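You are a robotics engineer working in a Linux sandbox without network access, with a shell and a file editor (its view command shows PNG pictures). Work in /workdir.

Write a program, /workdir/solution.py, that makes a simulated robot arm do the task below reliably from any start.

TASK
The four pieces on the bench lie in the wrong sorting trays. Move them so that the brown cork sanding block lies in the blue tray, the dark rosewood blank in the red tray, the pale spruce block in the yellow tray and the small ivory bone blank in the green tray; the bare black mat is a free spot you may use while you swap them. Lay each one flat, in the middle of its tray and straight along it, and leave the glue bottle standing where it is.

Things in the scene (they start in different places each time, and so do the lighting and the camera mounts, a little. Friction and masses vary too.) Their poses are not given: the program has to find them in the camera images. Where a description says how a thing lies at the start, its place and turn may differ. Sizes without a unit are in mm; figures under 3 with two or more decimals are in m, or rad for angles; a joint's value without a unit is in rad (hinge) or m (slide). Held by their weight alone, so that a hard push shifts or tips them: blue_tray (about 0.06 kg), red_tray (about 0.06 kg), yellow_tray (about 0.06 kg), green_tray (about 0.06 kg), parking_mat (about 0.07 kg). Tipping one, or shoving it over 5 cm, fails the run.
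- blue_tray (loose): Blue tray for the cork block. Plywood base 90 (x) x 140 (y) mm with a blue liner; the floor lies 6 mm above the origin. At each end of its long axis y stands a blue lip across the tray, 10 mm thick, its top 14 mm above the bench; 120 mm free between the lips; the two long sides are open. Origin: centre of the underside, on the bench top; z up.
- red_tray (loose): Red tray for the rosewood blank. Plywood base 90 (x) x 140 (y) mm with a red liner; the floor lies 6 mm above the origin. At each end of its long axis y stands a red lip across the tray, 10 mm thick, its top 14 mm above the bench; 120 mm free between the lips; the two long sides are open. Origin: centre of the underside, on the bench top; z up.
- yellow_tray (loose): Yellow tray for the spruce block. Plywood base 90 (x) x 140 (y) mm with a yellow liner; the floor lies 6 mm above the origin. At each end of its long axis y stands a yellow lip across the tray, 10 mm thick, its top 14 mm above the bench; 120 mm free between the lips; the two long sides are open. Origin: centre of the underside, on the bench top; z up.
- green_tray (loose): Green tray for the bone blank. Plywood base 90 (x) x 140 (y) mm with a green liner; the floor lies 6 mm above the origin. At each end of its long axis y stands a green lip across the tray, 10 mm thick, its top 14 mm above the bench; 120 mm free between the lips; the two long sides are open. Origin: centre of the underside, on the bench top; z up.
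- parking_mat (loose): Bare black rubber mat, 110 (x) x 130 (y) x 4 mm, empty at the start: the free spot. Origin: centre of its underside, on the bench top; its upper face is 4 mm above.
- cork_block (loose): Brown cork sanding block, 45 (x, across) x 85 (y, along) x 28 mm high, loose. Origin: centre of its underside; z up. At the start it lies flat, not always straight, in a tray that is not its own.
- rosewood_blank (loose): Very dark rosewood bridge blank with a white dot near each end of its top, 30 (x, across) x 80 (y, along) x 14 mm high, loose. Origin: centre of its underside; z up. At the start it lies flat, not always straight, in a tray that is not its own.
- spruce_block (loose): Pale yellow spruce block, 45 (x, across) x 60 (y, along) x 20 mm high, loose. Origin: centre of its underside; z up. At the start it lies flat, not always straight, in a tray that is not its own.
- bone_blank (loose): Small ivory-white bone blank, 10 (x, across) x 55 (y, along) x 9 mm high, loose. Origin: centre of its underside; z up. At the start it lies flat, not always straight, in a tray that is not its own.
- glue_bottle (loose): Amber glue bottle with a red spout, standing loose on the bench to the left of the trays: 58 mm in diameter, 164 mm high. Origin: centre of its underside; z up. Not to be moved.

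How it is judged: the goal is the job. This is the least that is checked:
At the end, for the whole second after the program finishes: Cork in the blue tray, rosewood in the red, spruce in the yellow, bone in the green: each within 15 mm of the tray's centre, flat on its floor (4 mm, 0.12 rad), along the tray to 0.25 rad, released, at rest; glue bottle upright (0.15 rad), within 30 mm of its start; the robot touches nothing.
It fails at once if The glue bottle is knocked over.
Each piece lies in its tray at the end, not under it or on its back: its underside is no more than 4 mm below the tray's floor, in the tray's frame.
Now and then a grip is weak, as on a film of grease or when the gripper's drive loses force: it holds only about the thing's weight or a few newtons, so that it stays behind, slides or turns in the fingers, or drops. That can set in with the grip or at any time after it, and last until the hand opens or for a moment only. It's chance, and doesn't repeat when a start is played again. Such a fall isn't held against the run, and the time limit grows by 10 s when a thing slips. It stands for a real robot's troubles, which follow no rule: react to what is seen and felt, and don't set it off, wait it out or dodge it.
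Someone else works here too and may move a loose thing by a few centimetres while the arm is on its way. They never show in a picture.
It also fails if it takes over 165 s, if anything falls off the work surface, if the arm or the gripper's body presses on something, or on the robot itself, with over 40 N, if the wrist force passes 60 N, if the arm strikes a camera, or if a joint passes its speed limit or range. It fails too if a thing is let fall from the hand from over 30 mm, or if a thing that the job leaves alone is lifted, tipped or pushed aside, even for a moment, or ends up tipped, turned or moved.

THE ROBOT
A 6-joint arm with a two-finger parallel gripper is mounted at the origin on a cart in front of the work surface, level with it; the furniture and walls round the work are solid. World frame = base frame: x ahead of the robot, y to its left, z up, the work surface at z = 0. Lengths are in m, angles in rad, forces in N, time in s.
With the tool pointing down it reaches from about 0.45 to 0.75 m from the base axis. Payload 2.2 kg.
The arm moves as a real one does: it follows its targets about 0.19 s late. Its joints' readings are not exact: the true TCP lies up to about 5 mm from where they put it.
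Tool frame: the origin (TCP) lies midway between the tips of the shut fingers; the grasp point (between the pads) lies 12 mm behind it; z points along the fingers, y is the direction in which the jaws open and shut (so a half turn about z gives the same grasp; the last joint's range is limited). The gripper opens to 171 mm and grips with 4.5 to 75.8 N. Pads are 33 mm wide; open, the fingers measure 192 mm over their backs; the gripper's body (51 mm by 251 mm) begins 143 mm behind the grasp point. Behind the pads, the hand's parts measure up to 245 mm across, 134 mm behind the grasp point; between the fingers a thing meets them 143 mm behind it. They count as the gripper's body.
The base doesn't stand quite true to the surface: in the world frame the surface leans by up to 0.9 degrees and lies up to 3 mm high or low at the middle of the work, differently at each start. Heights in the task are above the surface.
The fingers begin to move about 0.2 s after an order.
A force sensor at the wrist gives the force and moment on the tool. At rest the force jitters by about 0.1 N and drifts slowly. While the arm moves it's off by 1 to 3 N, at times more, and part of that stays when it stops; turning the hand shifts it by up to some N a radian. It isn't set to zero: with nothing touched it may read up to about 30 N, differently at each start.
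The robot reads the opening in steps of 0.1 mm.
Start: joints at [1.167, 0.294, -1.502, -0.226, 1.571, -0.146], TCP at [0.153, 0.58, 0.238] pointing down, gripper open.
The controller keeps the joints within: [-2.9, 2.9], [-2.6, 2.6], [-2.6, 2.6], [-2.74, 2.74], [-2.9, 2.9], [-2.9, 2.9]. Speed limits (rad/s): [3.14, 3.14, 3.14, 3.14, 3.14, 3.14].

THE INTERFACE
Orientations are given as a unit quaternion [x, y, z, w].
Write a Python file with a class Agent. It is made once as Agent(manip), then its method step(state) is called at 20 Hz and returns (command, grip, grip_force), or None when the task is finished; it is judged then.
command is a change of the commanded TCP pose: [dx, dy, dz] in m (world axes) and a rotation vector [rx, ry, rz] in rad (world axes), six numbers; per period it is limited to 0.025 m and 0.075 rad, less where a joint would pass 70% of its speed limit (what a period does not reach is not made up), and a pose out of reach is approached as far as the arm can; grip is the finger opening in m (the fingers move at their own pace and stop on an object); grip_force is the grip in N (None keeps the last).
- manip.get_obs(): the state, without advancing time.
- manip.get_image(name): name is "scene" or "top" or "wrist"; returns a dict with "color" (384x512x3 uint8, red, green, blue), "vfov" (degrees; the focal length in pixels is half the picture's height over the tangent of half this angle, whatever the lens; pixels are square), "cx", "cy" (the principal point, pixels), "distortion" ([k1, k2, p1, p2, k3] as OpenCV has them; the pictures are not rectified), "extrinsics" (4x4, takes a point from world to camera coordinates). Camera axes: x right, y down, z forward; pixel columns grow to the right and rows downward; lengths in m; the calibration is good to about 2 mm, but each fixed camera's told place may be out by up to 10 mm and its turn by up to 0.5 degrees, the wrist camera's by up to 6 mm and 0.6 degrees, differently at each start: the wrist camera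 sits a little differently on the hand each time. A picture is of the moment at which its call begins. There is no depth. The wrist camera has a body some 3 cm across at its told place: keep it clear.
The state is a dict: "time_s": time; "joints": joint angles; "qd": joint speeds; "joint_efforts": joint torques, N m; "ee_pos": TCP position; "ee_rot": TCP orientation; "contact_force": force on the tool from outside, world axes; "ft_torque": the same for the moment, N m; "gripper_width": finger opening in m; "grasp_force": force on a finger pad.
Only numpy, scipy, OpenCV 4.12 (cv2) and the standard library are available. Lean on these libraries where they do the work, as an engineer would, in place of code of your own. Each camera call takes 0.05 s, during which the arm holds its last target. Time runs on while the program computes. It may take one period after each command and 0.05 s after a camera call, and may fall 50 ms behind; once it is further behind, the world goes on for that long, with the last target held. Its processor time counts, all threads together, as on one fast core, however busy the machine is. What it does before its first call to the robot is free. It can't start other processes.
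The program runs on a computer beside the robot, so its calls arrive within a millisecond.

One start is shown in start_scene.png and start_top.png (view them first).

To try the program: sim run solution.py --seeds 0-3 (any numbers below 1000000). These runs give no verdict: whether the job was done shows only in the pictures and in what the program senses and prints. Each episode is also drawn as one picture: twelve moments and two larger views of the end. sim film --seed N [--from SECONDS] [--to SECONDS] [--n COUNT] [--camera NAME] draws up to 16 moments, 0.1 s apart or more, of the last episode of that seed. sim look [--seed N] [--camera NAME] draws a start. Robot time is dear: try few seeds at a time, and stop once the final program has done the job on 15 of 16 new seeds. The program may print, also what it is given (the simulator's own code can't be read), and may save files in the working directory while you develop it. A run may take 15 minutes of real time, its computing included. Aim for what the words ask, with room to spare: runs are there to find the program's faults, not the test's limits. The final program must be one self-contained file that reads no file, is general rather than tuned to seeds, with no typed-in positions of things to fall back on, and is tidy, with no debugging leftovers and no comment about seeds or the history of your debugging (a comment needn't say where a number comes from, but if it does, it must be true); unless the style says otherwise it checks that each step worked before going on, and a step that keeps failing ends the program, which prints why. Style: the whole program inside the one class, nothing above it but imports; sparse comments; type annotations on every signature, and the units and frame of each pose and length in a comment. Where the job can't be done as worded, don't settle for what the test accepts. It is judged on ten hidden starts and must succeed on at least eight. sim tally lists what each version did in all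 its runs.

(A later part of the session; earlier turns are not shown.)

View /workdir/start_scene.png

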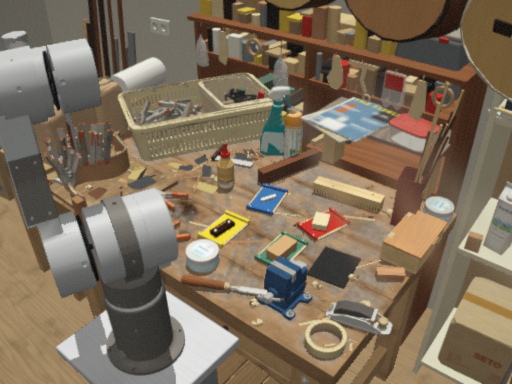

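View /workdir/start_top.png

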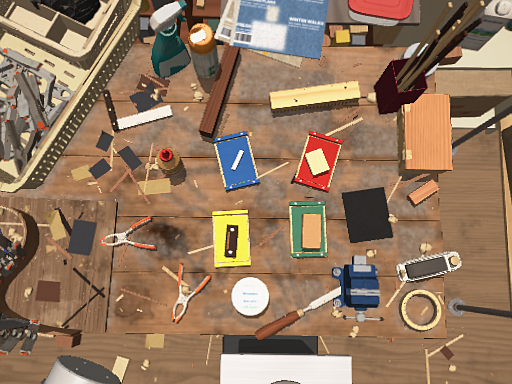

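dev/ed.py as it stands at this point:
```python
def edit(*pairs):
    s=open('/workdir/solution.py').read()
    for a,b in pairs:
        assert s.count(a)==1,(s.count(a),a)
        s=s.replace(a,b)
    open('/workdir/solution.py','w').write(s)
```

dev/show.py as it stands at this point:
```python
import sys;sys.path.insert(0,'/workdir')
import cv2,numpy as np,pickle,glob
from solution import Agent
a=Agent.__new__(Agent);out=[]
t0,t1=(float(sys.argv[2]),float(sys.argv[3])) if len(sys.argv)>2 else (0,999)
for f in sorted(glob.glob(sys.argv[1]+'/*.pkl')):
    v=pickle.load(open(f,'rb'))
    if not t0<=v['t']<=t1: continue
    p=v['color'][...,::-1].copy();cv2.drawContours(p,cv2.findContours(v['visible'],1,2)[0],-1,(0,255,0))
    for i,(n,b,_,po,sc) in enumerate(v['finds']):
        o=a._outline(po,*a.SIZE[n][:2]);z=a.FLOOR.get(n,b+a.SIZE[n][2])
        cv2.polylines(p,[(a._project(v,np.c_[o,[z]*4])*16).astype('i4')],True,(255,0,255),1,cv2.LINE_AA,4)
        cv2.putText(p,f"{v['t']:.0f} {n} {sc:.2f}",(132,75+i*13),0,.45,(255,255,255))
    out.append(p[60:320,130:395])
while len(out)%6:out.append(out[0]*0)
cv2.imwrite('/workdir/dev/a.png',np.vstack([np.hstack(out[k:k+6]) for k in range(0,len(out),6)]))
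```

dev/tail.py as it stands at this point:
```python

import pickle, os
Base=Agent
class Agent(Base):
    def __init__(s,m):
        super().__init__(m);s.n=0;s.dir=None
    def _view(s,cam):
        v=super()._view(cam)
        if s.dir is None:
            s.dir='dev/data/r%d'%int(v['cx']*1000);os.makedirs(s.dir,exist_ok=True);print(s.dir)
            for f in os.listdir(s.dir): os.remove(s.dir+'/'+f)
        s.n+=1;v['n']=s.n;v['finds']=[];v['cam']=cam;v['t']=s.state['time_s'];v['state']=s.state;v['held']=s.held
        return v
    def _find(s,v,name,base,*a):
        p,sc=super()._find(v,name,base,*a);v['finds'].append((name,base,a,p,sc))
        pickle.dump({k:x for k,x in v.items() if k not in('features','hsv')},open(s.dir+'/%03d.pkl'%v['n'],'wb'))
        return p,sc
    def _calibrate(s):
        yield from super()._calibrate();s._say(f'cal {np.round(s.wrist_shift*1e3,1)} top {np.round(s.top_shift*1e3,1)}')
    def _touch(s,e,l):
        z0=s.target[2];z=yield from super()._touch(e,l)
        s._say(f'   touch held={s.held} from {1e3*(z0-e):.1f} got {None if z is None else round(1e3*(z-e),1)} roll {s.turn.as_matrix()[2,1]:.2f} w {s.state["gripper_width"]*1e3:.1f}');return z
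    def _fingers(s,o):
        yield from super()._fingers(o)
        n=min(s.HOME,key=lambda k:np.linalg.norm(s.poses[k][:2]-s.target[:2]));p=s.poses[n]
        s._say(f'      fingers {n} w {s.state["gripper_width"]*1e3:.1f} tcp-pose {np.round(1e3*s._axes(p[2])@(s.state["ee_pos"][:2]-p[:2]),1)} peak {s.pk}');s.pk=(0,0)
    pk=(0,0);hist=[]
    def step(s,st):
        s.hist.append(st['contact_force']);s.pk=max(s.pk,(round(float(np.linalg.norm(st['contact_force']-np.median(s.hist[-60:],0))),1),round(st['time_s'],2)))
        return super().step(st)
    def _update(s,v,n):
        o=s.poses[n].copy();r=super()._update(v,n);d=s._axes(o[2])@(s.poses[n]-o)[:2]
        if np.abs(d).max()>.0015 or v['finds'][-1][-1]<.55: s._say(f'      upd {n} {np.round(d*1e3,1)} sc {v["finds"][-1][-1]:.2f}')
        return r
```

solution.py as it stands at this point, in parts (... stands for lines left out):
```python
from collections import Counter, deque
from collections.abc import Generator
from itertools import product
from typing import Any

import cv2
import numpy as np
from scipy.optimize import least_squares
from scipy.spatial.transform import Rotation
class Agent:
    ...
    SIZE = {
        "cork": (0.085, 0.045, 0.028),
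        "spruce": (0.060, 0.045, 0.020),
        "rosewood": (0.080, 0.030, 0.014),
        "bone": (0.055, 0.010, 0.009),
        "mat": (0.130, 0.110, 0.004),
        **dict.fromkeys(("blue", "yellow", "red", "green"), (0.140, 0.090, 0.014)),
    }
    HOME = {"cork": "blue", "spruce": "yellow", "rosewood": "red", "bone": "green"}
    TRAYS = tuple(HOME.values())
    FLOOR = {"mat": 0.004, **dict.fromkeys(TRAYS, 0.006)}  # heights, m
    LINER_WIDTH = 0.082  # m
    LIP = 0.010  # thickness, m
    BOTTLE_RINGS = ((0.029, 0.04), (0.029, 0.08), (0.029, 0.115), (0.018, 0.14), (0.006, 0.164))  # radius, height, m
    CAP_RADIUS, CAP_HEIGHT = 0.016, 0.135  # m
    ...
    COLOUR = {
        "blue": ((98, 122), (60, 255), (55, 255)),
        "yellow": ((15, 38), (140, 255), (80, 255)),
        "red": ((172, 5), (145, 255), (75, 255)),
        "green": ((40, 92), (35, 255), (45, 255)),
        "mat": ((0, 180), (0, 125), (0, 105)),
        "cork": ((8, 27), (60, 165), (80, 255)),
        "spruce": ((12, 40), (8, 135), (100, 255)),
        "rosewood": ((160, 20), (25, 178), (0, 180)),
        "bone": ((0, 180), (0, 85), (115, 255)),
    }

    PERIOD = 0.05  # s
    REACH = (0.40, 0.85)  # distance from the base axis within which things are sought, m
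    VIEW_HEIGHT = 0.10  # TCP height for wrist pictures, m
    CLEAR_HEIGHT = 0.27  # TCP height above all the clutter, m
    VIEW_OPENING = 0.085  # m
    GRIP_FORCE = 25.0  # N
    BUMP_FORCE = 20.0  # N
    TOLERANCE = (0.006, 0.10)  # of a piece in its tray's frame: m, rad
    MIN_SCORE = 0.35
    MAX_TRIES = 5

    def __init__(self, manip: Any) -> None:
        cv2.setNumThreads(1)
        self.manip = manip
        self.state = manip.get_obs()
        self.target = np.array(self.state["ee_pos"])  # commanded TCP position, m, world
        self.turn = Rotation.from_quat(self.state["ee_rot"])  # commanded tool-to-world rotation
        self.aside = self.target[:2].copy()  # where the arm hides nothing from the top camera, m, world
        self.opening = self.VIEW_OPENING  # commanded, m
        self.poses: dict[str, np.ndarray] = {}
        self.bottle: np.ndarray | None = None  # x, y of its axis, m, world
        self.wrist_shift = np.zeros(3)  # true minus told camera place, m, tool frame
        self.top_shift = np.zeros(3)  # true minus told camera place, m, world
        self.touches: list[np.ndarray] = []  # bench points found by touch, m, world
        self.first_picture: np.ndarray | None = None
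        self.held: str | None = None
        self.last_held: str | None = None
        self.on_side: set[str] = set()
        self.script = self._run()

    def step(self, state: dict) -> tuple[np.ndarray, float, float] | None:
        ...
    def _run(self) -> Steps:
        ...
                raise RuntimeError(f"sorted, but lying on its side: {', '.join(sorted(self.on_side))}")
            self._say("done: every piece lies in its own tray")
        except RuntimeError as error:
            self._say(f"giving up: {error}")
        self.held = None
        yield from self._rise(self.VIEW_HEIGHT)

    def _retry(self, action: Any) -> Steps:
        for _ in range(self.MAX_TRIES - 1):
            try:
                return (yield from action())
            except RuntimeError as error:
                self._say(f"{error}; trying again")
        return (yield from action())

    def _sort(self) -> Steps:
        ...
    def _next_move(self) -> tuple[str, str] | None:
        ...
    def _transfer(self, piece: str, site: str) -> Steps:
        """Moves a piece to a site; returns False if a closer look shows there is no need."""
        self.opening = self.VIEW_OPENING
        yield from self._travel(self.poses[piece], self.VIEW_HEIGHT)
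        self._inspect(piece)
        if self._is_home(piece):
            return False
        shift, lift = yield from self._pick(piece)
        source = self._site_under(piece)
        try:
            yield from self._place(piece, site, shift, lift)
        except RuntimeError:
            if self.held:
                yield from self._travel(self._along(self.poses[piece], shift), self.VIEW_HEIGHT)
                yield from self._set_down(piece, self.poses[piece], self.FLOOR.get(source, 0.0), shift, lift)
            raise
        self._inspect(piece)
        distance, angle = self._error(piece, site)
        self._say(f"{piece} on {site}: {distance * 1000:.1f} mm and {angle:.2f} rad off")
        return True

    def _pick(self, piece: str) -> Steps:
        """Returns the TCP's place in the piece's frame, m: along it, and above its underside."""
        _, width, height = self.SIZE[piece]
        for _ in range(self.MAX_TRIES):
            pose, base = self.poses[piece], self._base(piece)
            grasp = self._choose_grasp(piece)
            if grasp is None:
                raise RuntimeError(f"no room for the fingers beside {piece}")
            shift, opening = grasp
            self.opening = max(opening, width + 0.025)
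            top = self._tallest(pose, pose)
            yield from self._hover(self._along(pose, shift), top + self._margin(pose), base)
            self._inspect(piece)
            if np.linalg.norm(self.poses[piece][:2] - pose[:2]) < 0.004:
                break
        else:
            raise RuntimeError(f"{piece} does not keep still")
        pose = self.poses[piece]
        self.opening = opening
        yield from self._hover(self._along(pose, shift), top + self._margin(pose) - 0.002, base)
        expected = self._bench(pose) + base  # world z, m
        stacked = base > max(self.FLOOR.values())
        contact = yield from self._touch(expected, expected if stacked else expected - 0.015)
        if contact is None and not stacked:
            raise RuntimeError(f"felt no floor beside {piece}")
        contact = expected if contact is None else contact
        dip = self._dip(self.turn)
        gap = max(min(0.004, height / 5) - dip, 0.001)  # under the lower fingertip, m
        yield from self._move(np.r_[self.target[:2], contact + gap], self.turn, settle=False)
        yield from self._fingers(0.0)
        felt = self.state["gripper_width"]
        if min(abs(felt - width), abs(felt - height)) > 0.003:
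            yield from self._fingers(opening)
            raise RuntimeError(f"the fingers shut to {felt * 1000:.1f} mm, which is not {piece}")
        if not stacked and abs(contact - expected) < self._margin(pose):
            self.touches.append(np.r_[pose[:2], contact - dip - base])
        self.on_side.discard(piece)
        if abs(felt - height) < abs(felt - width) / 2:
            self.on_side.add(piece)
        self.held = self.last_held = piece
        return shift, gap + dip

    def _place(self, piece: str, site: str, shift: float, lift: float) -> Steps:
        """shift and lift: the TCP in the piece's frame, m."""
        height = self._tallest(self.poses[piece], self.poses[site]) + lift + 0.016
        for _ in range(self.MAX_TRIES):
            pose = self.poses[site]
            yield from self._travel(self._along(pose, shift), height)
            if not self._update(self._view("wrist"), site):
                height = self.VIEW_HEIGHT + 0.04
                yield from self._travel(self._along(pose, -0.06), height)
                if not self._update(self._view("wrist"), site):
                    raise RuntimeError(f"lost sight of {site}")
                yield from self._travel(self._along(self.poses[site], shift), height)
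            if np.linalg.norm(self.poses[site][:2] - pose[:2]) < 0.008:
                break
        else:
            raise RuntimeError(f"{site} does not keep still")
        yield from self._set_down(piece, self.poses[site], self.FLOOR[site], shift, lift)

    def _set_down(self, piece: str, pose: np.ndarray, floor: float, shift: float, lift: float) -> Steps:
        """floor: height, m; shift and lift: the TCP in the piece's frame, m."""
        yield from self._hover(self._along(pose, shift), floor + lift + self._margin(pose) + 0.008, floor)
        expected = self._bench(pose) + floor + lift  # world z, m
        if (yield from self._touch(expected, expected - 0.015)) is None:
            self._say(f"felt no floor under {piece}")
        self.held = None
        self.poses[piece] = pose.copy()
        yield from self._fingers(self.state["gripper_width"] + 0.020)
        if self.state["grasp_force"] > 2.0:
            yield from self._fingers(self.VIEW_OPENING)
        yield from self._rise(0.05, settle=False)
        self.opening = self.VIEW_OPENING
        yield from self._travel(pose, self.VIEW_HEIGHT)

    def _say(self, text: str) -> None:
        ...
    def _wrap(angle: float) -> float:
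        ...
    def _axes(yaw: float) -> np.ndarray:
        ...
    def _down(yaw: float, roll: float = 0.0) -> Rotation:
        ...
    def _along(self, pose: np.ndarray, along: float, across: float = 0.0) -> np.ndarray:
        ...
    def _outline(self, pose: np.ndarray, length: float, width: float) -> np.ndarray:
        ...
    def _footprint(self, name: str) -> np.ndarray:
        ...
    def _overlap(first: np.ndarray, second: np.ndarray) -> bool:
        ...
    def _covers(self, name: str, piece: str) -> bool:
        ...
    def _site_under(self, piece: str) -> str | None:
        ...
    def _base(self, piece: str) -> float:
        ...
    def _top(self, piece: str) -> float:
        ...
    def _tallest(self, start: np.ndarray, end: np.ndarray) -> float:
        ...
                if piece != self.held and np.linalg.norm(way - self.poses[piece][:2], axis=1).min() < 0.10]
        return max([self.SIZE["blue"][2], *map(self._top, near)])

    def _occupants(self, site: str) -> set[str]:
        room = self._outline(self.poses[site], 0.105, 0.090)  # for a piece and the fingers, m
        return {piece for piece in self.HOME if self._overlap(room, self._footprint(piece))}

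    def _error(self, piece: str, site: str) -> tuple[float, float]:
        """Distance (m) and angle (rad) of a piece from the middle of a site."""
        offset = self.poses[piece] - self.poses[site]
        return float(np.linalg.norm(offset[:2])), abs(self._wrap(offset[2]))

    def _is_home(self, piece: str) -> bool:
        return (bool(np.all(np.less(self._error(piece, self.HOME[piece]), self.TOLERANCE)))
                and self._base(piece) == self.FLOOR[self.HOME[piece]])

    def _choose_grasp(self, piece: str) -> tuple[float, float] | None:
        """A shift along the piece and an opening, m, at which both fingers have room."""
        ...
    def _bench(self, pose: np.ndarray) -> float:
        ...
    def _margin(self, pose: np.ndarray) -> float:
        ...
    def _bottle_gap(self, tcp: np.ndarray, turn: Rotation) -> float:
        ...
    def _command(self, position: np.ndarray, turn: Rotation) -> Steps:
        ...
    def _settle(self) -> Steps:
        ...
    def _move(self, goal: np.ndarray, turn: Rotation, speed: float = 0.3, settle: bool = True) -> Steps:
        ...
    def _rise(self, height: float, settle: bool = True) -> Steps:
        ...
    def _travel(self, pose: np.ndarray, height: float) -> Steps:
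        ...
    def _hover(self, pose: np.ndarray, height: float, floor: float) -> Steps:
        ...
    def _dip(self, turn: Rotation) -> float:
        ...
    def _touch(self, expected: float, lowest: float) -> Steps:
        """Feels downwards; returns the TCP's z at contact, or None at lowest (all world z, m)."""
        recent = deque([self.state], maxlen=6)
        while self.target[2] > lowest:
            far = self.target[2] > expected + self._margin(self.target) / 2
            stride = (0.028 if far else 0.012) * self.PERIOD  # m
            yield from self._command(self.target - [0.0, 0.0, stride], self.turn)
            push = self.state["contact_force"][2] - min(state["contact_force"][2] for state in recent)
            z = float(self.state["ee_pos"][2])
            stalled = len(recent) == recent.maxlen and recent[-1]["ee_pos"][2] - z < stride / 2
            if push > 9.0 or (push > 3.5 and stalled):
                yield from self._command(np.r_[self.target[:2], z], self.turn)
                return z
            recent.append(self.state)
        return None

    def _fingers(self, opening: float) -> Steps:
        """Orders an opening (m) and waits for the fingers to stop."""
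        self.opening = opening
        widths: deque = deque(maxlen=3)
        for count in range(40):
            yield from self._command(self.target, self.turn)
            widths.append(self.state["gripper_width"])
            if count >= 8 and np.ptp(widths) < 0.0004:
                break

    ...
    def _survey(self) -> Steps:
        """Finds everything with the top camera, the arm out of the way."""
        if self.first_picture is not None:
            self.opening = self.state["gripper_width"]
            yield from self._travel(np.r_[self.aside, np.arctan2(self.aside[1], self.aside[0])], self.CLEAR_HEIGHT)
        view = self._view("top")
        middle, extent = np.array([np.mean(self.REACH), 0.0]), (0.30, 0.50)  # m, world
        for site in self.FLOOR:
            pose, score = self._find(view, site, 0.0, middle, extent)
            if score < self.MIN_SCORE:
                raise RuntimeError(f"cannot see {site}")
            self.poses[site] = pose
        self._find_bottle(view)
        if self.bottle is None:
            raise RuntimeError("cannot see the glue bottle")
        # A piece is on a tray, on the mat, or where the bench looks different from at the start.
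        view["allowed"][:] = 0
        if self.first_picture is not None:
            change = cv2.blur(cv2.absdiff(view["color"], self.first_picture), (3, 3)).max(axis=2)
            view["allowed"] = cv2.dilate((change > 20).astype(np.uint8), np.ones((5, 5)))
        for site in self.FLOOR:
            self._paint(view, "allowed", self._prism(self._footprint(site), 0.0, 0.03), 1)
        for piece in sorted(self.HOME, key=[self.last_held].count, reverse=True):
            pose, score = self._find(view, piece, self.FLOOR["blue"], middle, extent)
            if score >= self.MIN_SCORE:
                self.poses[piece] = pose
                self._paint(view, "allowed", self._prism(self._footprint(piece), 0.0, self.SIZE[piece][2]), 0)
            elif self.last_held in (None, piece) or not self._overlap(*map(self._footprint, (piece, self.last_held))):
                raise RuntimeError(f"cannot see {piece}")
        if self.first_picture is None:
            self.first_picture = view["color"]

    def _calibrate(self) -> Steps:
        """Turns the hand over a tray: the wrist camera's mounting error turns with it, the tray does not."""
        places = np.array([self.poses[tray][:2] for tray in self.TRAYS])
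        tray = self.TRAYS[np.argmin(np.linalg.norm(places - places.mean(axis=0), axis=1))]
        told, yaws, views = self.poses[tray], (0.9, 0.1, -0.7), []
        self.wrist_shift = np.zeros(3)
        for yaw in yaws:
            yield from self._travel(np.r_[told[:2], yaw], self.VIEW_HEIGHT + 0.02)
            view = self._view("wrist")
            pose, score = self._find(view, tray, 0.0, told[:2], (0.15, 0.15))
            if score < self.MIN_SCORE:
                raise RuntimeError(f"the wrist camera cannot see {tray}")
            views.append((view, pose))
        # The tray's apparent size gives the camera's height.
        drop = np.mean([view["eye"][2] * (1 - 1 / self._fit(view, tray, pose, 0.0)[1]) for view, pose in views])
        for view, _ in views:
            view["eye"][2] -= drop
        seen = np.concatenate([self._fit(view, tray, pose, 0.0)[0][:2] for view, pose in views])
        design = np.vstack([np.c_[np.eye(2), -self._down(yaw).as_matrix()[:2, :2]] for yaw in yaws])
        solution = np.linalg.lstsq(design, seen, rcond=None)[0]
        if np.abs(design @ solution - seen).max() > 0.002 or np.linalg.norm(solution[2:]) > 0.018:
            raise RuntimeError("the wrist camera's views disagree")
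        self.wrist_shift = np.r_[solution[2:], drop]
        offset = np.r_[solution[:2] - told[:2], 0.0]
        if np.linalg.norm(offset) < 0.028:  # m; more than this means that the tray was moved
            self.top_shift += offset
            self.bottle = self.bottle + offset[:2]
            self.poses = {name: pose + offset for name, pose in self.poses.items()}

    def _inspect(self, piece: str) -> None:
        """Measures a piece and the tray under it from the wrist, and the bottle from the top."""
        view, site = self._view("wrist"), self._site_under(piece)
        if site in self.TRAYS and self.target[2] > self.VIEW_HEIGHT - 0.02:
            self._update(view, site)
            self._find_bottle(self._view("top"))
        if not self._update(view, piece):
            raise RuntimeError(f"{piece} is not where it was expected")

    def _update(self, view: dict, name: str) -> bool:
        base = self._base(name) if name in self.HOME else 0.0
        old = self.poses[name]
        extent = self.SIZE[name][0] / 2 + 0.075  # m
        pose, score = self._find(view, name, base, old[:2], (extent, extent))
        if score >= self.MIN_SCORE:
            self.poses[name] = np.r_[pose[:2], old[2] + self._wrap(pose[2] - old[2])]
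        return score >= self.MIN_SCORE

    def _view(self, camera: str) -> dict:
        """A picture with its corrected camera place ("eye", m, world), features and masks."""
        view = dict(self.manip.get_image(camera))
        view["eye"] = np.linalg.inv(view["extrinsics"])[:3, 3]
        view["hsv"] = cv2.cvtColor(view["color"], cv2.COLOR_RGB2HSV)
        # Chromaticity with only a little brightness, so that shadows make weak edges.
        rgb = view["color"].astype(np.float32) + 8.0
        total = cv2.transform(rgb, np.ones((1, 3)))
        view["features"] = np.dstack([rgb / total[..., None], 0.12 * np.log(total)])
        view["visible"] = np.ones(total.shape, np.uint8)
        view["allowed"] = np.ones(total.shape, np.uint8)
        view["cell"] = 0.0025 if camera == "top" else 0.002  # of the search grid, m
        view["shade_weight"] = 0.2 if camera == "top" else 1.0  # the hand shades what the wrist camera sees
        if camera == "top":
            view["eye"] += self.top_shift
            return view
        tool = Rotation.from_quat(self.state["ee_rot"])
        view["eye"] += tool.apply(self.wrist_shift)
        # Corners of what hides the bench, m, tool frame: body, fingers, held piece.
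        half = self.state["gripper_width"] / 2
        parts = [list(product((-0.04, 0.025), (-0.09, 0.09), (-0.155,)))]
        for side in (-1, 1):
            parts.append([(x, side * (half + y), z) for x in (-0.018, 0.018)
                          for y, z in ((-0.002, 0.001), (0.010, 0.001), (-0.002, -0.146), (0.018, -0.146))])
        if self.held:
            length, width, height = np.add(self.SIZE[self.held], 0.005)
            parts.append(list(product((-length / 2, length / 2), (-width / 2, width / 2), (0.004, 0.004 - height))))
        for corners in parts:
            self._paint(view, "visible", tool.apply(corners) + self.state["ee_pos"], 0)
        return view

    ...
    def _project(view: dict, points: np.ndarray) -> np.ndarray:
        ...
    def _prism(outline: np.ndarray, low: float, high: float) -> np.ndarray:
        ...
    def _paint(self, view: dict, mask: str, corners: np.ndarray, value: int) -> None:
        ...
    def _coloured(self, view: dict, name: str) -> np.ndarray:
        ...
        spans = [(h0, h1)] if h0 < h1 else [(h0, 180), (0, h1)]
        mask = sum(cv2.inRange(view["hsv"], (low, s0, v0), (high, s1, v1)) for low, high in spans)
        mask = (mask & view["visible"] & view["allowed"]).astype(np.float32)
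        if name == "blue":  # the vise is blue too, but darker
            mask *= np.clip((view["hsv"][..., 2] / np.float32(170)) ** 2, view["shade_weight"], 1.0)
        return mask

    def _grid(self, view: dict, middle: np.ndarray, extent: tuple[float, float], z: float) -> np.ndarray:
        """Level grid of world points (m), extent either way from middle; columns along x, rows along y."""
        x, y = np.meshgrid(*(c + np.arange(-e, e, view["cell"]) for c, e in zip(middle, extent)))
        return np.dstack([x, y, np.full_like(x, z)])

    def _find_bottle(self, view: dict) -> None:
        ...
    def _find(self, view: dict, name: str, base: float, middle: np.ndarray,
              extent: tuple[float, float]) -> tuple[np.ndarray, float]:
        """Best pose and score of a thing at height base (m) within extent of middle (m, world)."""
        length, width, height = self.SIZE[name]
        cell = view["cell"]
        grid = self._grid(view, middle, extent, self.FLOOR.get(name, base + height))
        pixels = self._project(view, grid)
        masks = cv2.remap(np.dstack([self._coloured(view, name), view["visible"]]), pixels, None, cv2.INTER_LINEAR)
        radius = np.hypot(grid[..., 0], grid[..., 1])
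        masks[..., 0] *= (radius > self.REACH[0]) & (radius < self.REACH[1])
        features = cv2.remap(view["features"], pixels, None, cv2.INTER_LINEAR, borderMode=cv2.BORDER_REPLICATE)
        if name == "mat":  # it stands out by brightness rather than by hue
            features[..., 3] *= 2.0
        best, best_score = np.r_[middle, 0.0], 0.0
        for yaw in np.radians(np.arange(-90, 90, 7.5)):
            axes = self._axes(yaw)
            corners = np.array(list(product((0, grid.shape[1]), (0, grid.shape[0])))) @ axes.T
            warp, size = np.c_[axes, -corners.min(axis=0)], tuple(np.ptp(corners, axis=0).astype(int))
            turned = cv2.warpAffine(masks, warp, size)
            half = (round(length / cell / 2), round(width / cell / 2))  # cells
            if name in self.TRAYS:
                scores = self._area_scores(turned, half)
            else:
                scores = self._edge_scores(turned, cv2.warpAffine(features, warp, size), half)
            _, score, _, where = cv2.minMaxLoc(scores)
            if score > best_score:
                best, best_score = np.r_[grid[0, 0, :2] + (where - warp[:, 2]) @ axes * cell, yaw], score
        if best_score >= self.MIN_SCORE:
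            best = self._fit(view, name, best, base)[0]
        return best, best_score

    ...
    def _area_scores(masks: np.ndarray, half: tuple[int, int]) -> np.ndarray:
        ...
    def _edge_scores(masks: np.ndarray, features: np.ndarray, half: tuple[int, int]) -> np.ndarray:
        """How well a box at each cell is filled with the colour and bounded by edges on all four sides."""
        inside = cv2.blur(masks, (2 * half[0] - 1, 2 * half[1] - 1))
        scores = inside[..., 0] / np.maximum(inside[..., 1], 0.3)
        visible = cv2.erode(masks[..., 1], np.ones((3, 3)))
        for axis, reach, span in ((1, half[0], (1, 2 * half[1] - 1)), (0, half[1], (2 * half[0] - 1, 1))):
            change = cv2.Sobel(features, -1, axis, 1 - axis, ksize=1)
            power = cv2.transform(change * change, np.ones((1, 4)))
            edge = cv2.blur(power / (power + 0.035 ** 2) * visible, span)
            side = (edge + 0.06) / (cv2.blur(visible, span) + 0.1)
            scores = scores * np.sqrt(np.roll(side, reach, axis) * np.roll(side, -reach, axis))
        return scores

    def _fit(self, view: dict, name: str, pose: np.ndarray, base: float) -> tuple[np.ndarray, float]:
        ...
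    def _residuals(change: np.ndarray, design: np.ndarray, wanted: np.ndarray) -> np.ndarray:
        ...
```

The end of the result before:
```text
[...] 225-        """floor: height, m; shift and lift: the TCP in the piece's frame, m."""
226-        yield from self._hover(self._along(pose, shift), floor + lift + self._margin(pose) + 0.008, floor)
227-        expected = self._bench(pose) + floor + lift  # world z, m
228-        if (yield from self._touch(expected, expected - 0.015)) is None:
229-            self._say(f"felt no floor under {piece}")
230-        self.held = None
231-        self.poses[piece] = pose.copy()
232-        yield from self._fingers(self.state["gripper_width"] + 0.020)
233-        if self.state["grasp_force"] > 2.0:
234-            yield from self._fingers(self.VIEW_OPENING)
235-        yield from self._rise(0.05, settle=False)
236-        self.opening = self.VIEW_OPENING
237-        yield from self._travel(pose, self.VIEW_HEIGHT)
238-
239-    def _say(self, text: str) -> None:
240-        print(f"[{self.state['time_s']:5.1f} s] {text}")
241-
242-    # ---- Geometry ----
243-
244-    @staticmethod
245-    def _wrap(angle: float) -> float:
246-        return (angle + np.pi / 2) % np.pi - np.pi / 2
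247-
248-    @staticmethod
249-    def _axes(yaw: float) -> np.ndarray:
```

```bash
cd /workdir/dev; python3 - <<'E'
from ed import edit
edit(('''        yield from self._move(np.r_[self.target[:2], contact + gap], self.turn, settle=False)
''','''        yield from self._ease_off(contact + gap)
'''),
('''        if (yield from self._touch(expected, expected - 0.015)) is None:
            self._say(f"felt no floor under {piece}")
''','''        contact = yield from self._touch(expected, expected - 0.015)
        if contact is None:
            self._say(f"felt no floor under {piece}")
        else:
            yield from self._ease_off(contact + 0.001 + self._dip(self.turn) / 3)
'''),
('''        if self.state["grasp_force"] > 2.0:
            yield from self._fingers(self.VIEW_OPENING)
''',''),
('expected + self._margin(self.target) / 2','expected + self._margin(self.target)'),
('''    def _fingers(self''','''    def _ease_off(self, z: float) -> Steps:
        """Backs up to a world z (m): fingers that move while they press on a tray drag it along."""
        yield from self._command(np.r_[self.target[:2], z], self.turn)
        for count in range(30):
            if self.state["ee_pos"][2] > z - 0.0004:
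                break
            yield from self._command(self.target + [0.0, 0.0, 0.00015 * (count > 5)], self.turn)

    def _fingers(self'''))
E
sed -i "s/int(v\['cx'\]\*1000)/int(abs(v['extrinsics'][0,3])*1e6)/" tail.py; rm -rf data/r246069 data/s70
cd ..; cat solution.py dev/tail.py > dev/dbg.py; sim run dev/dbg.py --seeds 70,11,3
```

```text
seed 70: ran (92.61 s, 4.66 s of it while the program computed)
  peaks (forces smoothed over 0.04 s; joint_speed as a share of its limit): {'wrist_N': 16.73, 'joint_speed': 0.51}
  printed:
    dev/data/r79116
    [  8.5 s] cal [ 2.1  6.2 -2.7] top [ 3.8 -9.6  0. ]
    [  9.9 s]       upd cork [-2.1 -0.8] sc 0.57
    [ 11.0 s]       upd cork [-0.2 -0.1] sc 0.53
    [ 13.6 s]    touch held=None from 37.1 got 0.9 roll 0.00 w 68.9
    [ 14.7 s]       fingers cork w 44.8 tcp-pose [-0.8 -0.3] peak (11.5, 13.62)
    [ 15.3 s] cork slipped out of the fingers; looking again
    [ 23.0 s]       upd cork [-1.9 -0.9] sc 0.50
    [ 24.2 s]       upd cork [-0.2 -0.1] sc 0.46
    [ 26.3 s]    touch held=None from 31.2 got 0.1 roll 0.00 w 68.9
    [ 27.4 s]       fingers cork w 44.8 tcp-pose [-0.8 -0.3] peak (11.2, 26.31)
    [ 29.4 s]       upd mat [-3.1 -0.3] sc 0.58
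    [ 31.3 s]    touch held=cork from 20.6 got 1.8 roll -0.00 w 44.8
    [ 32.7 s]       fingers cork w 64.8 tcp-pose [ 0.6 -0. ] peak (12.0, 31.36)
    [ 34.1 s] cork on mat: 0.3 mm and 0.00 rad off
    [ 39.3 s]    touch held=None from 29.3 got -1.0 roll -0.00 w 68.9
    [ 40.4 s]       fingers spruce w 45.0 tcp-pose [-0.5  0.3] peak (9.0, 39.36)
    [ 45.0 s]    touch held=spruce from 13.9 got 0.2 roll 0.00 w 45.0
    [ 46.4 s]       fingers spruce w 65.1 tcp-pose [-1.   0.2] peak (11.1, 45.06)
    [ 47.8 s] spruce on yellow: 0.9 mm and 0.00 rad off
    [ 49.9 s]       upd green [ 1.8 -1.4] sc 2.67
    [ 49.9 s]       upd rosewood [ 1.  -1.5] sc 0.48
    [ 51.1 s]       upd rosewood [0.  0.1] sc 0.38
    [ 53.5 s]    touch held=None from 23.2 got -3.5 roll -0.00 w 54.1
    [ 54.6 s]       fingers rosewood w 29.9 tcp-pose [-0.6  0.2] peak (11.3, 53.56)
    [ 58.2 s]    touch held=rosewood from 14.5 got 0.7 roll -0.00 w 29.9
    [ 59.5 s]       fingers rosewood w 49.9 tcp-pose [-0.   0.6] peak (8.5, 58.21)
    [ 60.9 s] rosewood on red: 0.6 mm and 0.01 rad off
    [ 65.9 s]    touch held=None from 18.3 got -1.3 roll 0.00 w 34.1
    [ 66.9 s]       fingers bone w 9.7 tcp-pose [-0.6 -0.1] peak (11.7, 65.91)
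    [ 70.8 s]    touch held=bone from 14.5 got 0.4 roll 0.00 w 9.7
    [ 72.1 s]       fingers bone w 29.7 tcp-pose [-0.  -0.4] peak (10.7, 70.81)
    [ 73.4 s] bone on green: 1.0 mm and 0.01 rad off
    [ 78.8 s]    touch held=None from 37.0 got 2.6 roll 0.00 w 68.9
    [ 80.0 s]       fingers cork w 44.8 tcp-pose [-0.7 -0.5] peak (18.8, 78.81)
    [ 83.5 s]    touch held=cork from 13.6 got 0.9 roll -0.00 w 44.8
    [ 84.8 s]       fingers cork w 64.8 tcp-pose [-1.   0.2] peak (12.7, 83.56)
    [ 86.2 s]       upd cork [ 2.2 -0.1] sc 0.81
    [ 86.2 s] cork on blue: 1.4 mm and 0.01 rad off
    [ 89.7 s] done: every piece lies in its own tray
seed 11: ran (95.41 s, 3.16 s of it while the program computed)
  peaks (forces smoothed over 0.04 s; joint_speed as a share of its limit): {'wrist_N': 20.4, 'joint_speed': 0.41}
  printed:
    dev/data/r98858
    [  9.2 s] cal [ 6.4 -3.2 -1.4] top [15.5 -1.   0. ]
    [ 14.2 s]    touch held=None from 37.1 got 2.6 roll -0.00 w 68.9
    [ 15.3 s]       fingers cork w 44.8 tcp-pose [-0.7  0.3] peak (9.5, 14.2)
    [ 17.9 s]       upd mat [1.2 3.8] sc 0.55
    [ 20.4 s]    touch held=cork from 20.1 got -2.7 roll 0.00 w 44.8
    [ 21.6 s]       fingers cork w 64.8 tcp-pose [-0.5  0.5] peak (16.3, 20.4)
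    [ 22.9 s] cork on mat: 1.7 mm and 0.00 rad off
    [ 28.4 s]    touch held=None from 29.3 got -2.9 roll 0.00 w 68.9
    [ 29.5 s]       fingers spruce w 44.9 tcp-pose [-0.7 -0.1] peak (13.0, 28.45)
    [ 33.4 s]    touch held=spruce from 15.1 got 0.4 roll 0.00 w 44.9
    [ 34.8 s]       fingers spruce w 64.9 tcp-pose [ 0.2 -0.2] peak (9.0, 33.4)
    [ 36.1 s] spruce on yellow: 1.0 mm and 0.00 rad off
    [ 41.8 s]    touch held=None from 37.2 got -1.0 roll 0.00 w 68.9
    [ 42.9 s]       fingers cork w 44.8 tcp-pose [-0.7 -0.3] peak (21.3, 41.8)
    [ 46.6 s]    touch held=cork from 14.3 got 0.3 roll -0.00 w 44.8
    [ 47.9 s]       fingers cork w 64.8 tcp-pose [-0.2 -0.5] peak (14.2, 46.7)
    [ 49.2 s] cork on blue: 0.5 mm and 0.00 rad off
    [ 51.0 s]       upd green [1.7 1.2] sc 2.55
    [ 51.0 s]       upd rosewood [1. 2.] sc 0.60
    [ 54.3 s]    touch held=None from 22.7 got 1.1 roll -0.00 w 53.9
    [ 55.5 s]       fingers rosewood w 29.9 tcp-pose [-1.   0.1] peak (8.4, 54.35)
    [ 59.0 s]    touch held=rosewood from 14.3 got 0.6 roll 0.00 w 29.9
    [ 60.2 s]       fingers rosewood w 49.9 tcp-pose [-0.8  0.3] peak (16.8, 59.0)
    [ 61.6 s]       upd rosewood [0.7 0.7] sc 0.49
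    [ 61.6 s] rosewood on mat: 1.0 mm and 0.00 rad off
    [ 66.9 s]    touch held=None from 18.2 got 0.3 roll -0.00 w 34.1
    [ 68.0 s]       fingers bone w 9.7 tcp-pose [-0.7  0.3] peak (11.3, 66.95)
    [ 72.3 s]    touch held=bone from 14.8 got 0.3 roll 0.00 w 9.7
    [ 73.8 s]       fingers bone w 29.7 tcp-pose [0.2 0.4] peak (8.1, 72.4)
    [ 75.1 s] bone on green: 1.6 mm and 0.00 rad off
    [ 76.7 s]       upd rosewood [-0.  -0.2] sc 0.47
    [ 77.9 s]       upd rosewood [0.2 0.9] sc 0.48
    [ 79.6 s]    touch held=None from 16.9 got -0.0 roll 0.00 w 54.1
    [ 80.6 s]       fingers rosewood w 29.9 tcp-pose [-0.8  0. ] peak (20.7, 79.65)
    [ 85.3 s]    touch held=rosewood from 14.7 got 0.2 roll 0.00 w 29.9
    [ 86.7 s]       fingers rosewood w 49.9 tcp-pose [-0.1 -0.7] peak (10.3, 85.4)
    [ 88.1 s] rosewood on red: 0.3 mm and 0.00 rad off
    [ 92.5 s] done: every piece lies in its own tray
seed 3: stopped at 12.05 s: the force at the wrist passed 60 N (12.05 s, 1.46 s of it while the program computed)
  peaks (forces smoothed over 0.04 s; joint_speed as a share of its limit): {'wrist_N': 62.79, 'joint_speed': 0.4}
  printed:
    dev/data/r105896
    [  8.5 s] cal [ 2.   1.2 -1.4] top [3.3 7.1 0. ]
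    [ 10.0 s]       upd cork [-1.6  0.3] sc 0.60
    [ 11.1 s]       upd cork [120.3  52.6] sc 0.51
seed 3 drawn, picture: /workdir/pics/film_9_3.png
seed 11 drawn, picture: /workdir/pics/film_9_11.png
seed 70 drawn, picture: /workdir/pics/film_9_70.png
3 run
```

```bash
cd /workdir; python3 dev/show.py dev/data/r105896; cp dev/a.png dev/b1.png; python3 dev/show.py dev/data/r79116 22 52;  cp dev/a.png dev/b2.png; python3 dev/show.py dev/data/r98858 60 79
python3 -c "
import cv2,numpy as np,pickle,glob
A=np.vstack([cv2.imread('dev/'+n+'.png') for n in ('b1','b2','a')]);cv2.imwrite('dev/a.png',A)
I=[pickle.load(open(f,'rb')) for f in sorted(glob.glob('dev/data/r105896/*'))[-2:]]
for v in I:print(v['finds'],v['state']['ee_pos'])
cv2.imwrite('dev/b.png',cv2.resize(np.hstack([v['color'] for v in I])[...,::-1],None,fx=1.5,fy=1.5))"
```

View /workdir/dev/a.png

View /workdir/dev/b.png

```text
[('green', 0.0, (array([0.62263624, 0.130128  ]), (0.14500000000000002, 0.14500000000000002)), array([ 0.6220018 ,  0.1304734 , -0.26427312]), 1.7841969728469849), ('cork', 0.006, (array([0.62509914, 0.13371341]), (0.1175, 0.1175)), array([0.62346439, 0.13377619, 0.14622522]), 0.599317193031311)] [0.62470084 0.13332895 0.09976539]
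[('cork', 0.006, (array([0.62346439, 0.13377619]), (0.1175, 0.1175)), array([ 0.7348079 ,  0.20332327, -0.26604449]), 0.509618878364563)] [0.62444217 0.13427756 0.04742916]
```

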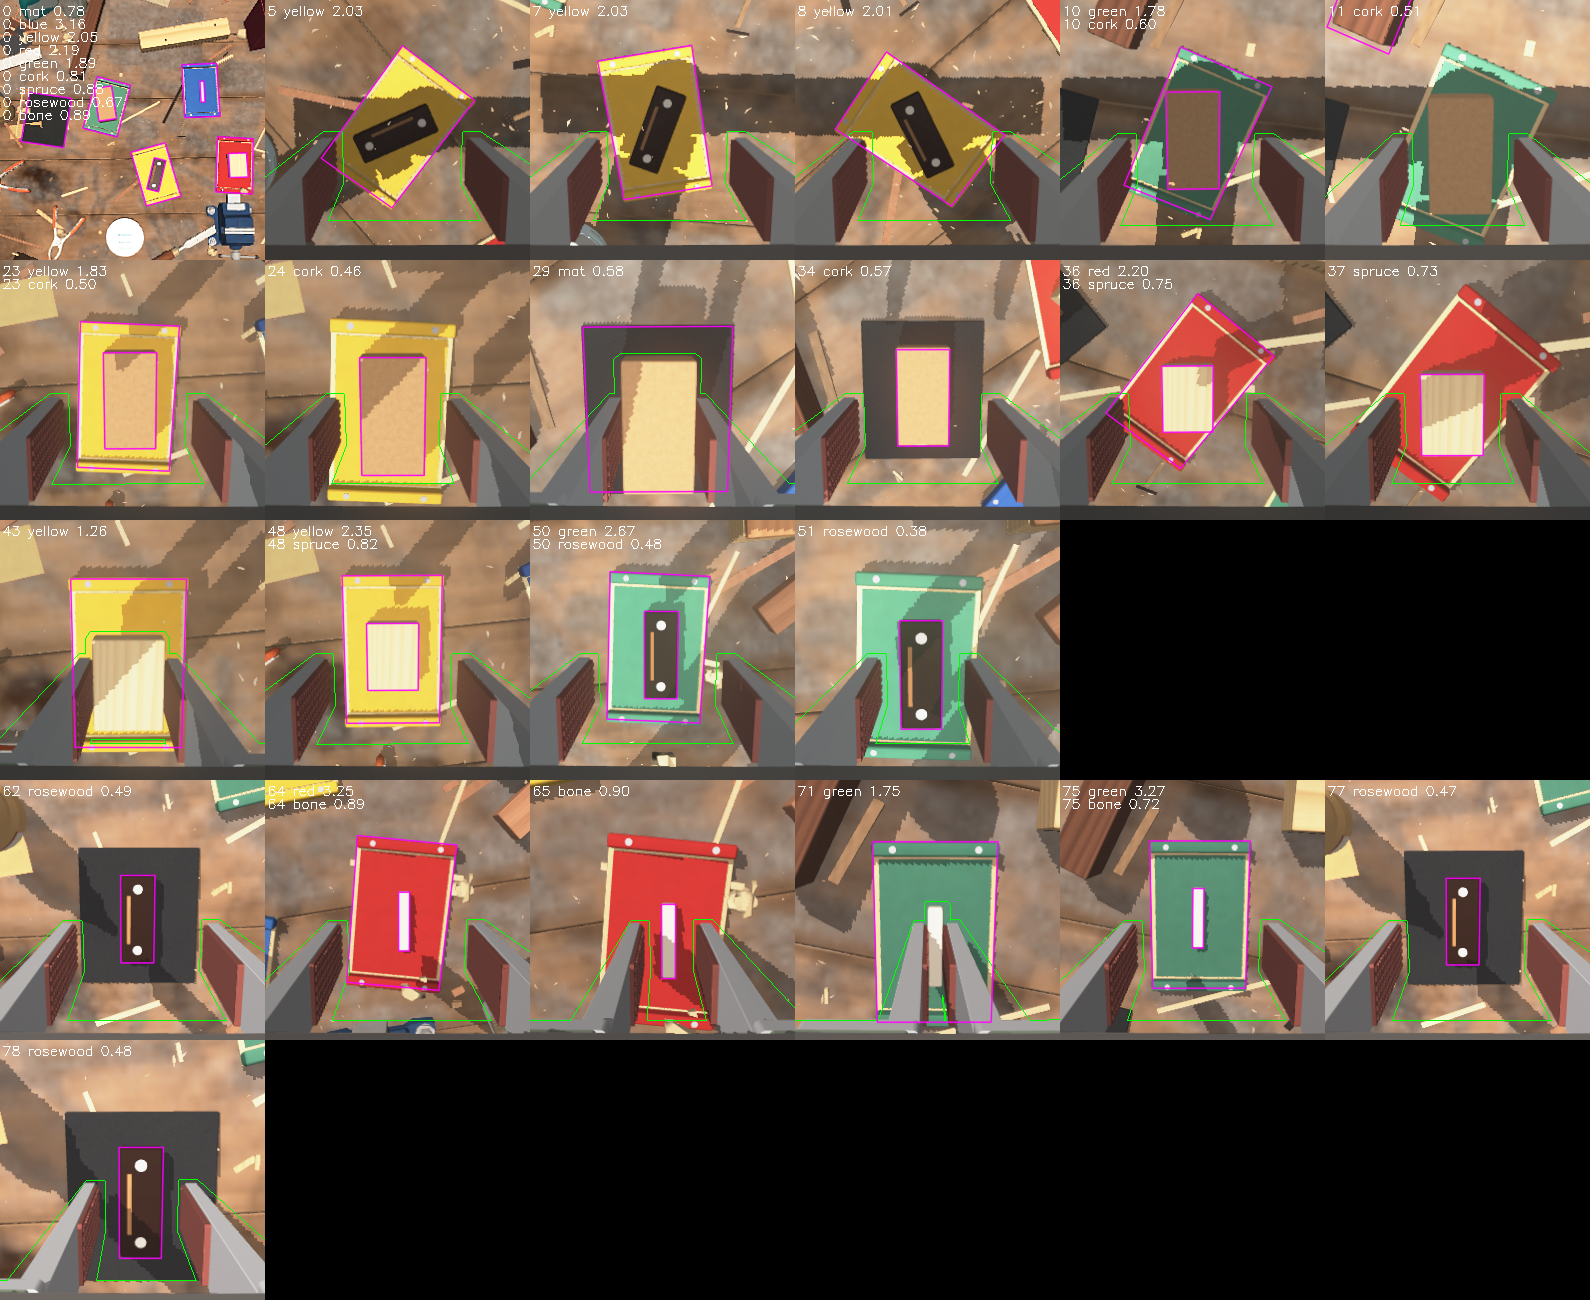

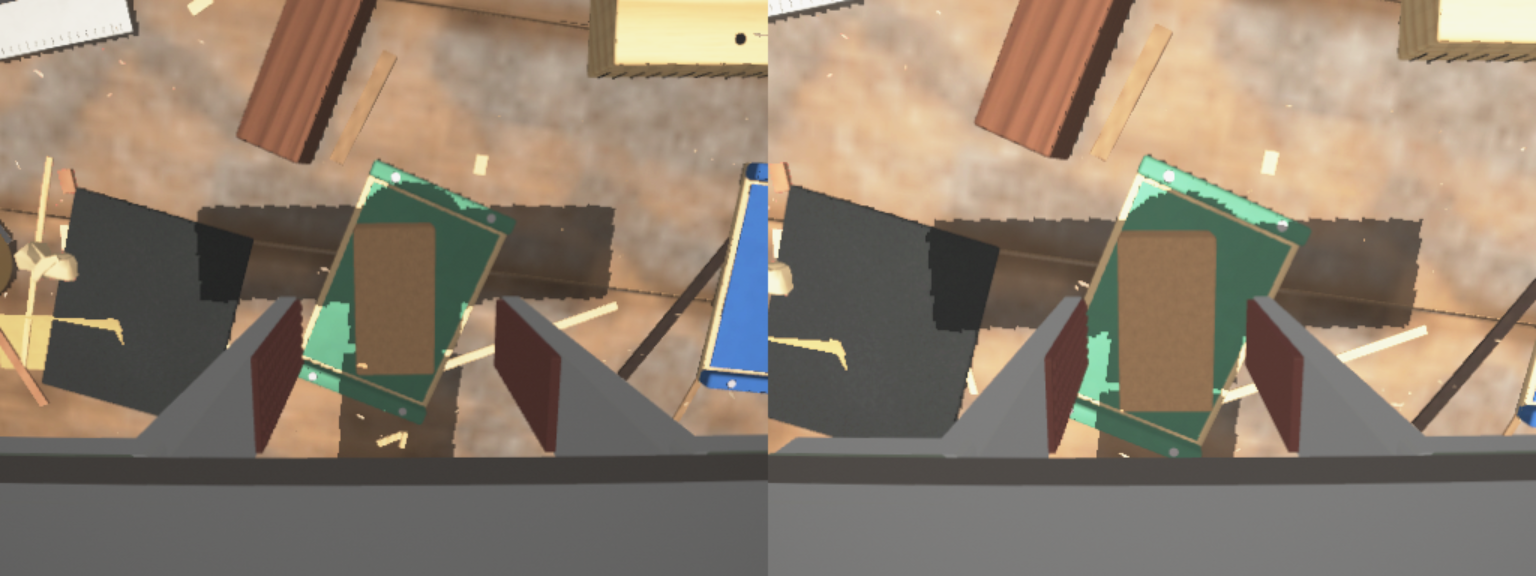

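```bash
cd /workdir/dev; python3 - <<'E'
from ed import edit
edit(('''        grid = self._grid(view, middle, extent, self.FLOOR.get(name, base + height))
''','''        grid = self._grid(view, middle, np.add(extent, length / 2 + 0.015), self.FLOOR.get(name, base + height))
        away = np.linalg.norm((grid[..., :2] - middle) / extent, ord=4, axis=2).astype(np.float32)
        prior = (away < 1.0) * (1.0 - view["distrust"] * away)
'''),
('''            _, score, _, where = cv2.minMaxLoc(scores)''','''            _, score, _, where = cv2.minMaxLoc(scores * cv2.warpAffine(prior, warp, size))'''),
('''        view["cell"] = 0.0025 if camera == "top" else 0.002  # of the search grid, m
''','''        view["cell"] = 0.0025 if camera == "top" else 0.002  # of the search grid, m
        view["distrust"] = 0.0 if camera == "top" else 0.25  # of a match at the rim of the search area
'''),
('''        extent = self.SIZE[name][0] / 2 + 0.075  # m
        pose, score = self._find(view, name, base, old[:2], (extent, extent))''','''        pose, score = self._find(view, name, base, old[:2], self.NEARBY)'''),
('told[:2], (0.15, 0.15))','told[:2], self.NEARBY)'),
('(0.30, 0.50)  # m','(0.22, 0.42)  # m'),
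('''    VIEW_HEIGHT =''','''    NEARBY = (0.07, 0.07)  # how far in x and y from its last place the wrist camera seeks a thing, m
    VIEW_HEIGHT ='''),
('''            edge = cv2.blur(power / (power + 0.035 ** 2) * visible, span)
            side = (edge + 0.06)''','''            power = cv2.dilate(power, np.ones((1, 3) if axis else (3, 1)))
            edge = cv2.blur(power / (power + 0.045 ** 2) * visible, span)
            side = (edge + 0.05)'''),
('((160, 20), (25, 178), (0, 180))','((160, 32), (18, 178), (0, 180))'),
('''        self.opening = self.VIEW_OPENING
        yield from self._travel(self.poses[piece], self.VIEW_HEIGHT)
        self._inspect(piece)
        if self._is_home''','''        yield from self._look_at(piece)
        if self._is_home'''),
('''        self._inspect(piece)
        distance, angle''','''        yield from self._look_at(piece)
        distance, angle'''),
('''            self._inspect(piece)
            if np.linalg.norm(self.poses[piece][:2] - pose[:2]) < 0.004:
                break
''','''            if self._update(self._view("wrist"), piece) and self._agree(self.poses[piece], pose):
                break
            self._say(f"{piece} has moved")
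            yield from self._look_at(piece)
'''),
('''            if np.linalg.norm(self.poses[site][:2] - pose[:2]) < 0.008:
                break
''','''            if self._agree(self.poses[site], pose):
                break
            self._say(f"{site} has moved")
            height = max(height, self._tallest(pose, self.poses[site]) + lift + 0.016)
'''),
('''        yield from self._rise(0.05, settle=False)
        self.opening = self.VIEW_OPENING
        yield from self._travel(pose, self.VIEW_HEIGHT)
''',''),
('''    def _is_home(''','''    def _agree(self, first: np.ndarray, second: np.ndarray) -> bool:
        """Whether two poses are the same to within TOLERANCE."""
        distance, angle = self.TOLERANCE
        return np.linalg.norm(first[:2] - second[:2]) < distance and abs(self._wrap(first[2] - second[2])) < angle

    def _is_home('''),
('''        return (bool(np.all(np.less(self._error(piece, self.HOME[piece]), self.TOLERANCE)))
                and self._base(piece) == self.FLOOR[self.HOME[piece]])''','''        tray = self.HOME[piece]
        return self._agree(self.poses[piece], self.poses[tray]) and self._base(piece) == self.FLOOR[tray]'''),
('''    def _error(self, piece: str, site: str) -> tuple[float, float]:
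        """Distance (m) and angle (rad) of a piece from the middle of a site."""
        offset = self.poses[piece] - self.poses[site]
        return float(np.linalg.norm(offset[:2])), abs(self._wrap(offset[2]))

''',''),
('''        distance, angle = self._error(piece, site)
        self._say(f"{piece} on {site}: {distance * 1000:.1f} mm and {angle:.2f} rad off")''','''        x, y, yaw = self.poses[piece] - self.poses[site]
        self._say(f"{piece} on {site}: {np.hypot(x, y) * 1000:.1f} mm and {abs(self._wrap(yaw)):.2f} rad off")'''),
("# of a piece in its tray's frame: m, rad","# between two poses: m, rad"),
('''    def _inspect(self, piece: str) -> None:
        """Measures a piece and the tray under it from the wrist, and the bottle from the top."""
        view, site = self._view("wrist"), self._site_under(piece)
        if site in self.TRAYS and self.target[2] > self.VIEW_HEIGHT - 0.02:
            self._update(view, site)
            self._find_bottle(self._view("top"))
        if not self._update(view, piece):
            raise RuntimeError(f"{piece} is not where it was expected")
''','''    def _look_at(self, piece: str) -> Steps:
        """Measures a piece and the tray under it from straight above, and the bottle from the top."""
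        yield from self._rise(0.05, settle=False)
        self.opening = self.VIEW_OPENING
        for _ in range(self.MAX_TRIES):
            pose, site = self.poses[piece], self._site_under(piece)
            yield from self._travel(pose, self.VIEW_HEIGHT)
            view = self._view("wrist")
            if site in self.TRAYS:
                self._update(view, site)
            if not self._update(view, piece):
                break
            if np.linalg.norm(self.poses[piece][:2] - pose[:2]) < 0.012:
                self._find_bottle(self._view("top"))
                return
            self._say(f"{piece} has moved")
        raise RuntimeError(f"{piece} is not where it was expected")
'''),
('extent: tuple[float, float], z: float','extent: Sequence[float], z: float'),
('extent: tuple[float, float]) ->','extent: Sequence[float]) ->'),
('import Generator','import Callable, Generator, Sequence'),
('action: Any','action: Callable[[], Steps]'),
)
E
cat > replay.py <<'E'
import sys;sys.path.insert(0,'/workdir')
import cv2,numpy as np,pickle,glob
from solution import Agent
class M:
    def get_obs(s): return v0['state']
    def get_image(s,n): return v0
S={}
for f in sorted(glob.glob('/workdir/dev/data/r*/*.pkl')):
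    v0=pickle.load(open(f,'rb'))
    if v0['cam']!='wrist':continue
    a=Agent(M());v=a._view('wrist');v['eye']=v0['eye'];v['visible']=v0['visible']
    for n,b,(mid,_),p0,s0 in v0['finds']:
        v['allowed'][:]=1;p,sc=a._find(v,n,b,mid,a.NEARBY)
        if np.linalg.norm(p[:2]-p0[:2])>.003:print('differs',f,n,p,p0,sc)
        for d in([.04,0],[-.04,0],[0,.04],[0,-.04]):
            q,s2=a._find(v,n,b,mid+d,a.NEARBY)
            if np.linalg.norm(p[:2]-q[:2])>.003 or s2<a.MIN_SCORE:print('shift',f,n,d,q-p,s2)
        a._paint(v,'allowed',a._prism(a._outline(p,*a.SIZE[n][:2]),b,b+a.SIZE[n][2]),0)
        S.setdefault(n,[]).append((sc,a._find(v,n,b,mid,a.NEARBY)[1]))
for n in S:x=np.array(S[n]);print(n,len(x),'true',np.sort(x[:,0])[:4].round(2),'false',np.sort(x[:,1])[-4:].round(2))
E
python3 replay.py & cd ..; python3 dev/offtop.py > dev/top.txt; wait; grep -A1 ERR dev/top.txt; python3 -c "
import re,numpy as np
L=[l for l in open('dev/top.txt') if l[0].isdigit()]
x=np.array([eval(re.findall(r'\[.*?\]',l)[0]) for l in L]);print(len(x),x.min(0),np.mean([float(l.split()[1]) for l in L]),set(re.findall(r'\[.*?\]',l)[1] for l in L),min(float(l.split()[-1]) for l in L))"
```

```text
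shift /workdir/dev/data/r105896/002.pkl yellow [0.04, 0] [ 0.01427562  0.00393522 -0.00294459] 1.8391249179840088
shift /workdir/dev/data/r105896/002.pkl yellow [0, 0.04] [ 0.01414543  0.00388855 -0.00341494] 1.808752179145813
shift /workdir/dev/data/r105896/003.pkl yellow [0.04, 0] [0.01434687 0.00387488 0.00094322] 1.837825894355774
shift /workdir/dev/data/r105896/003.pkl yellow [0, 0.04] [0.0143728  0.0039178  0.00146258] 1.8206866979599
shift /workdir/dev/data/r105896/004.pkl yellow [0.04, 0] [0.01396146 0.00387875 0.00069818] 1.8389278650283813
shift /workdir/dev/data/r105896/004.pkl yellow [0, 0.04] [0.0138341  0.00384967 0.00100069] 1.8150007724761963
differs /workdir/dev/data/r105896/007.pkl cork [0.62339016 0.13361141 0.14535369] [ 0.7348079   0.20332327 -0.26604449] 0.7639575600624084
shift /workdir/dev/data/r79116/023.pkl red [0.04, 0] [0.03728368 0.01301301 1.56222324] 0.9954094886779785
shift /workdir/dev/data/r79116/029.pkl green [0.04, 0] [ 0.04303636 -0.00572281 -0.00137683] 1.5185763835906982
shift /workdir/dev/data/r79116/034.pkl blue [0.04, 0] [ 0.01230241  0.00414152 -0.00234695] 0.6977201700210571
shift /workdir/dev/data/r98858/010.pkl blue [0.04, 0] [ 0.01409369 -0.00478876  0.00060956] 1.486855387687683
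shift /workdir/dev/data/r98858/010.pkl blue [0, -0.04] [ 0.01404786 -0.00475798  0.0010714 ] 1.399190902709961
shift /workdir/dev/data/r98858/019.pkl blue [0.04, 0] [ 0.01394347 -0.00487588  0.00279507] 1.177144169807434
shift /workdir/dev/data/r98858/019.pkl blue [0, -0.04] [ 0.01394155 -0.00486706  0.00225587] 1.136813759803772
shift /workdir/dev/data/r98858/029.pkl green [0.04, 0] [ 0.03666841  0.00759656 -0.00278364] 1.5550036430358887
shift /workdir/dev/data/r98858/034.pkl red [0.04, 0] [ 0.03154324 -0.00819096  0.00732406] 1.0234620571136475
yellow 13 true [1.25 1.35 1.79 1.82] false [0. 0. 0. 0.]
green 7 true [1.69 1.73 1.77 2.54] false [0. 0. 0. 0.]
cork 16 true [0.63 0.63 0.64 0.65] false [0.2  0.23 0.24 0.24]
blue 9 true [0.76 0.79 1.28 1.59] false [0. 0. 0. 0.]
mat 3 true [0.53 0.58 0.62] false [0.04 0.04 0.06]
red 6 true [1.11 1.15 2.19 2.54] false [0. 0. 0. 0.]
spruce 6 true [0.75 0.78 0.78 0.78] false [0.18 0.2  0.21 0.27]
rosewood 9 true [0.55 0.56 0.56 0.58] false [0.16 0.17 0.18 0.22]
bone 6 true [0.67 0.72 0.8  0.81] false [0.27 0.29 0.33 0.33]
ERR cannot see mat
{'mat': 0.29}
99 [0.61 1.02 1.12 2.07 1.5  0.56 0.81 0.58 0.76] 1.5957575757575757 {"['green', 'red', 'yellow', 'blue']", "['yellow', 'red', 'green', 'blue']", "['yellow', 'blue', 'green', 'red']", "['green', 'blue', 'yellow', 'red']"} 0.109
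```

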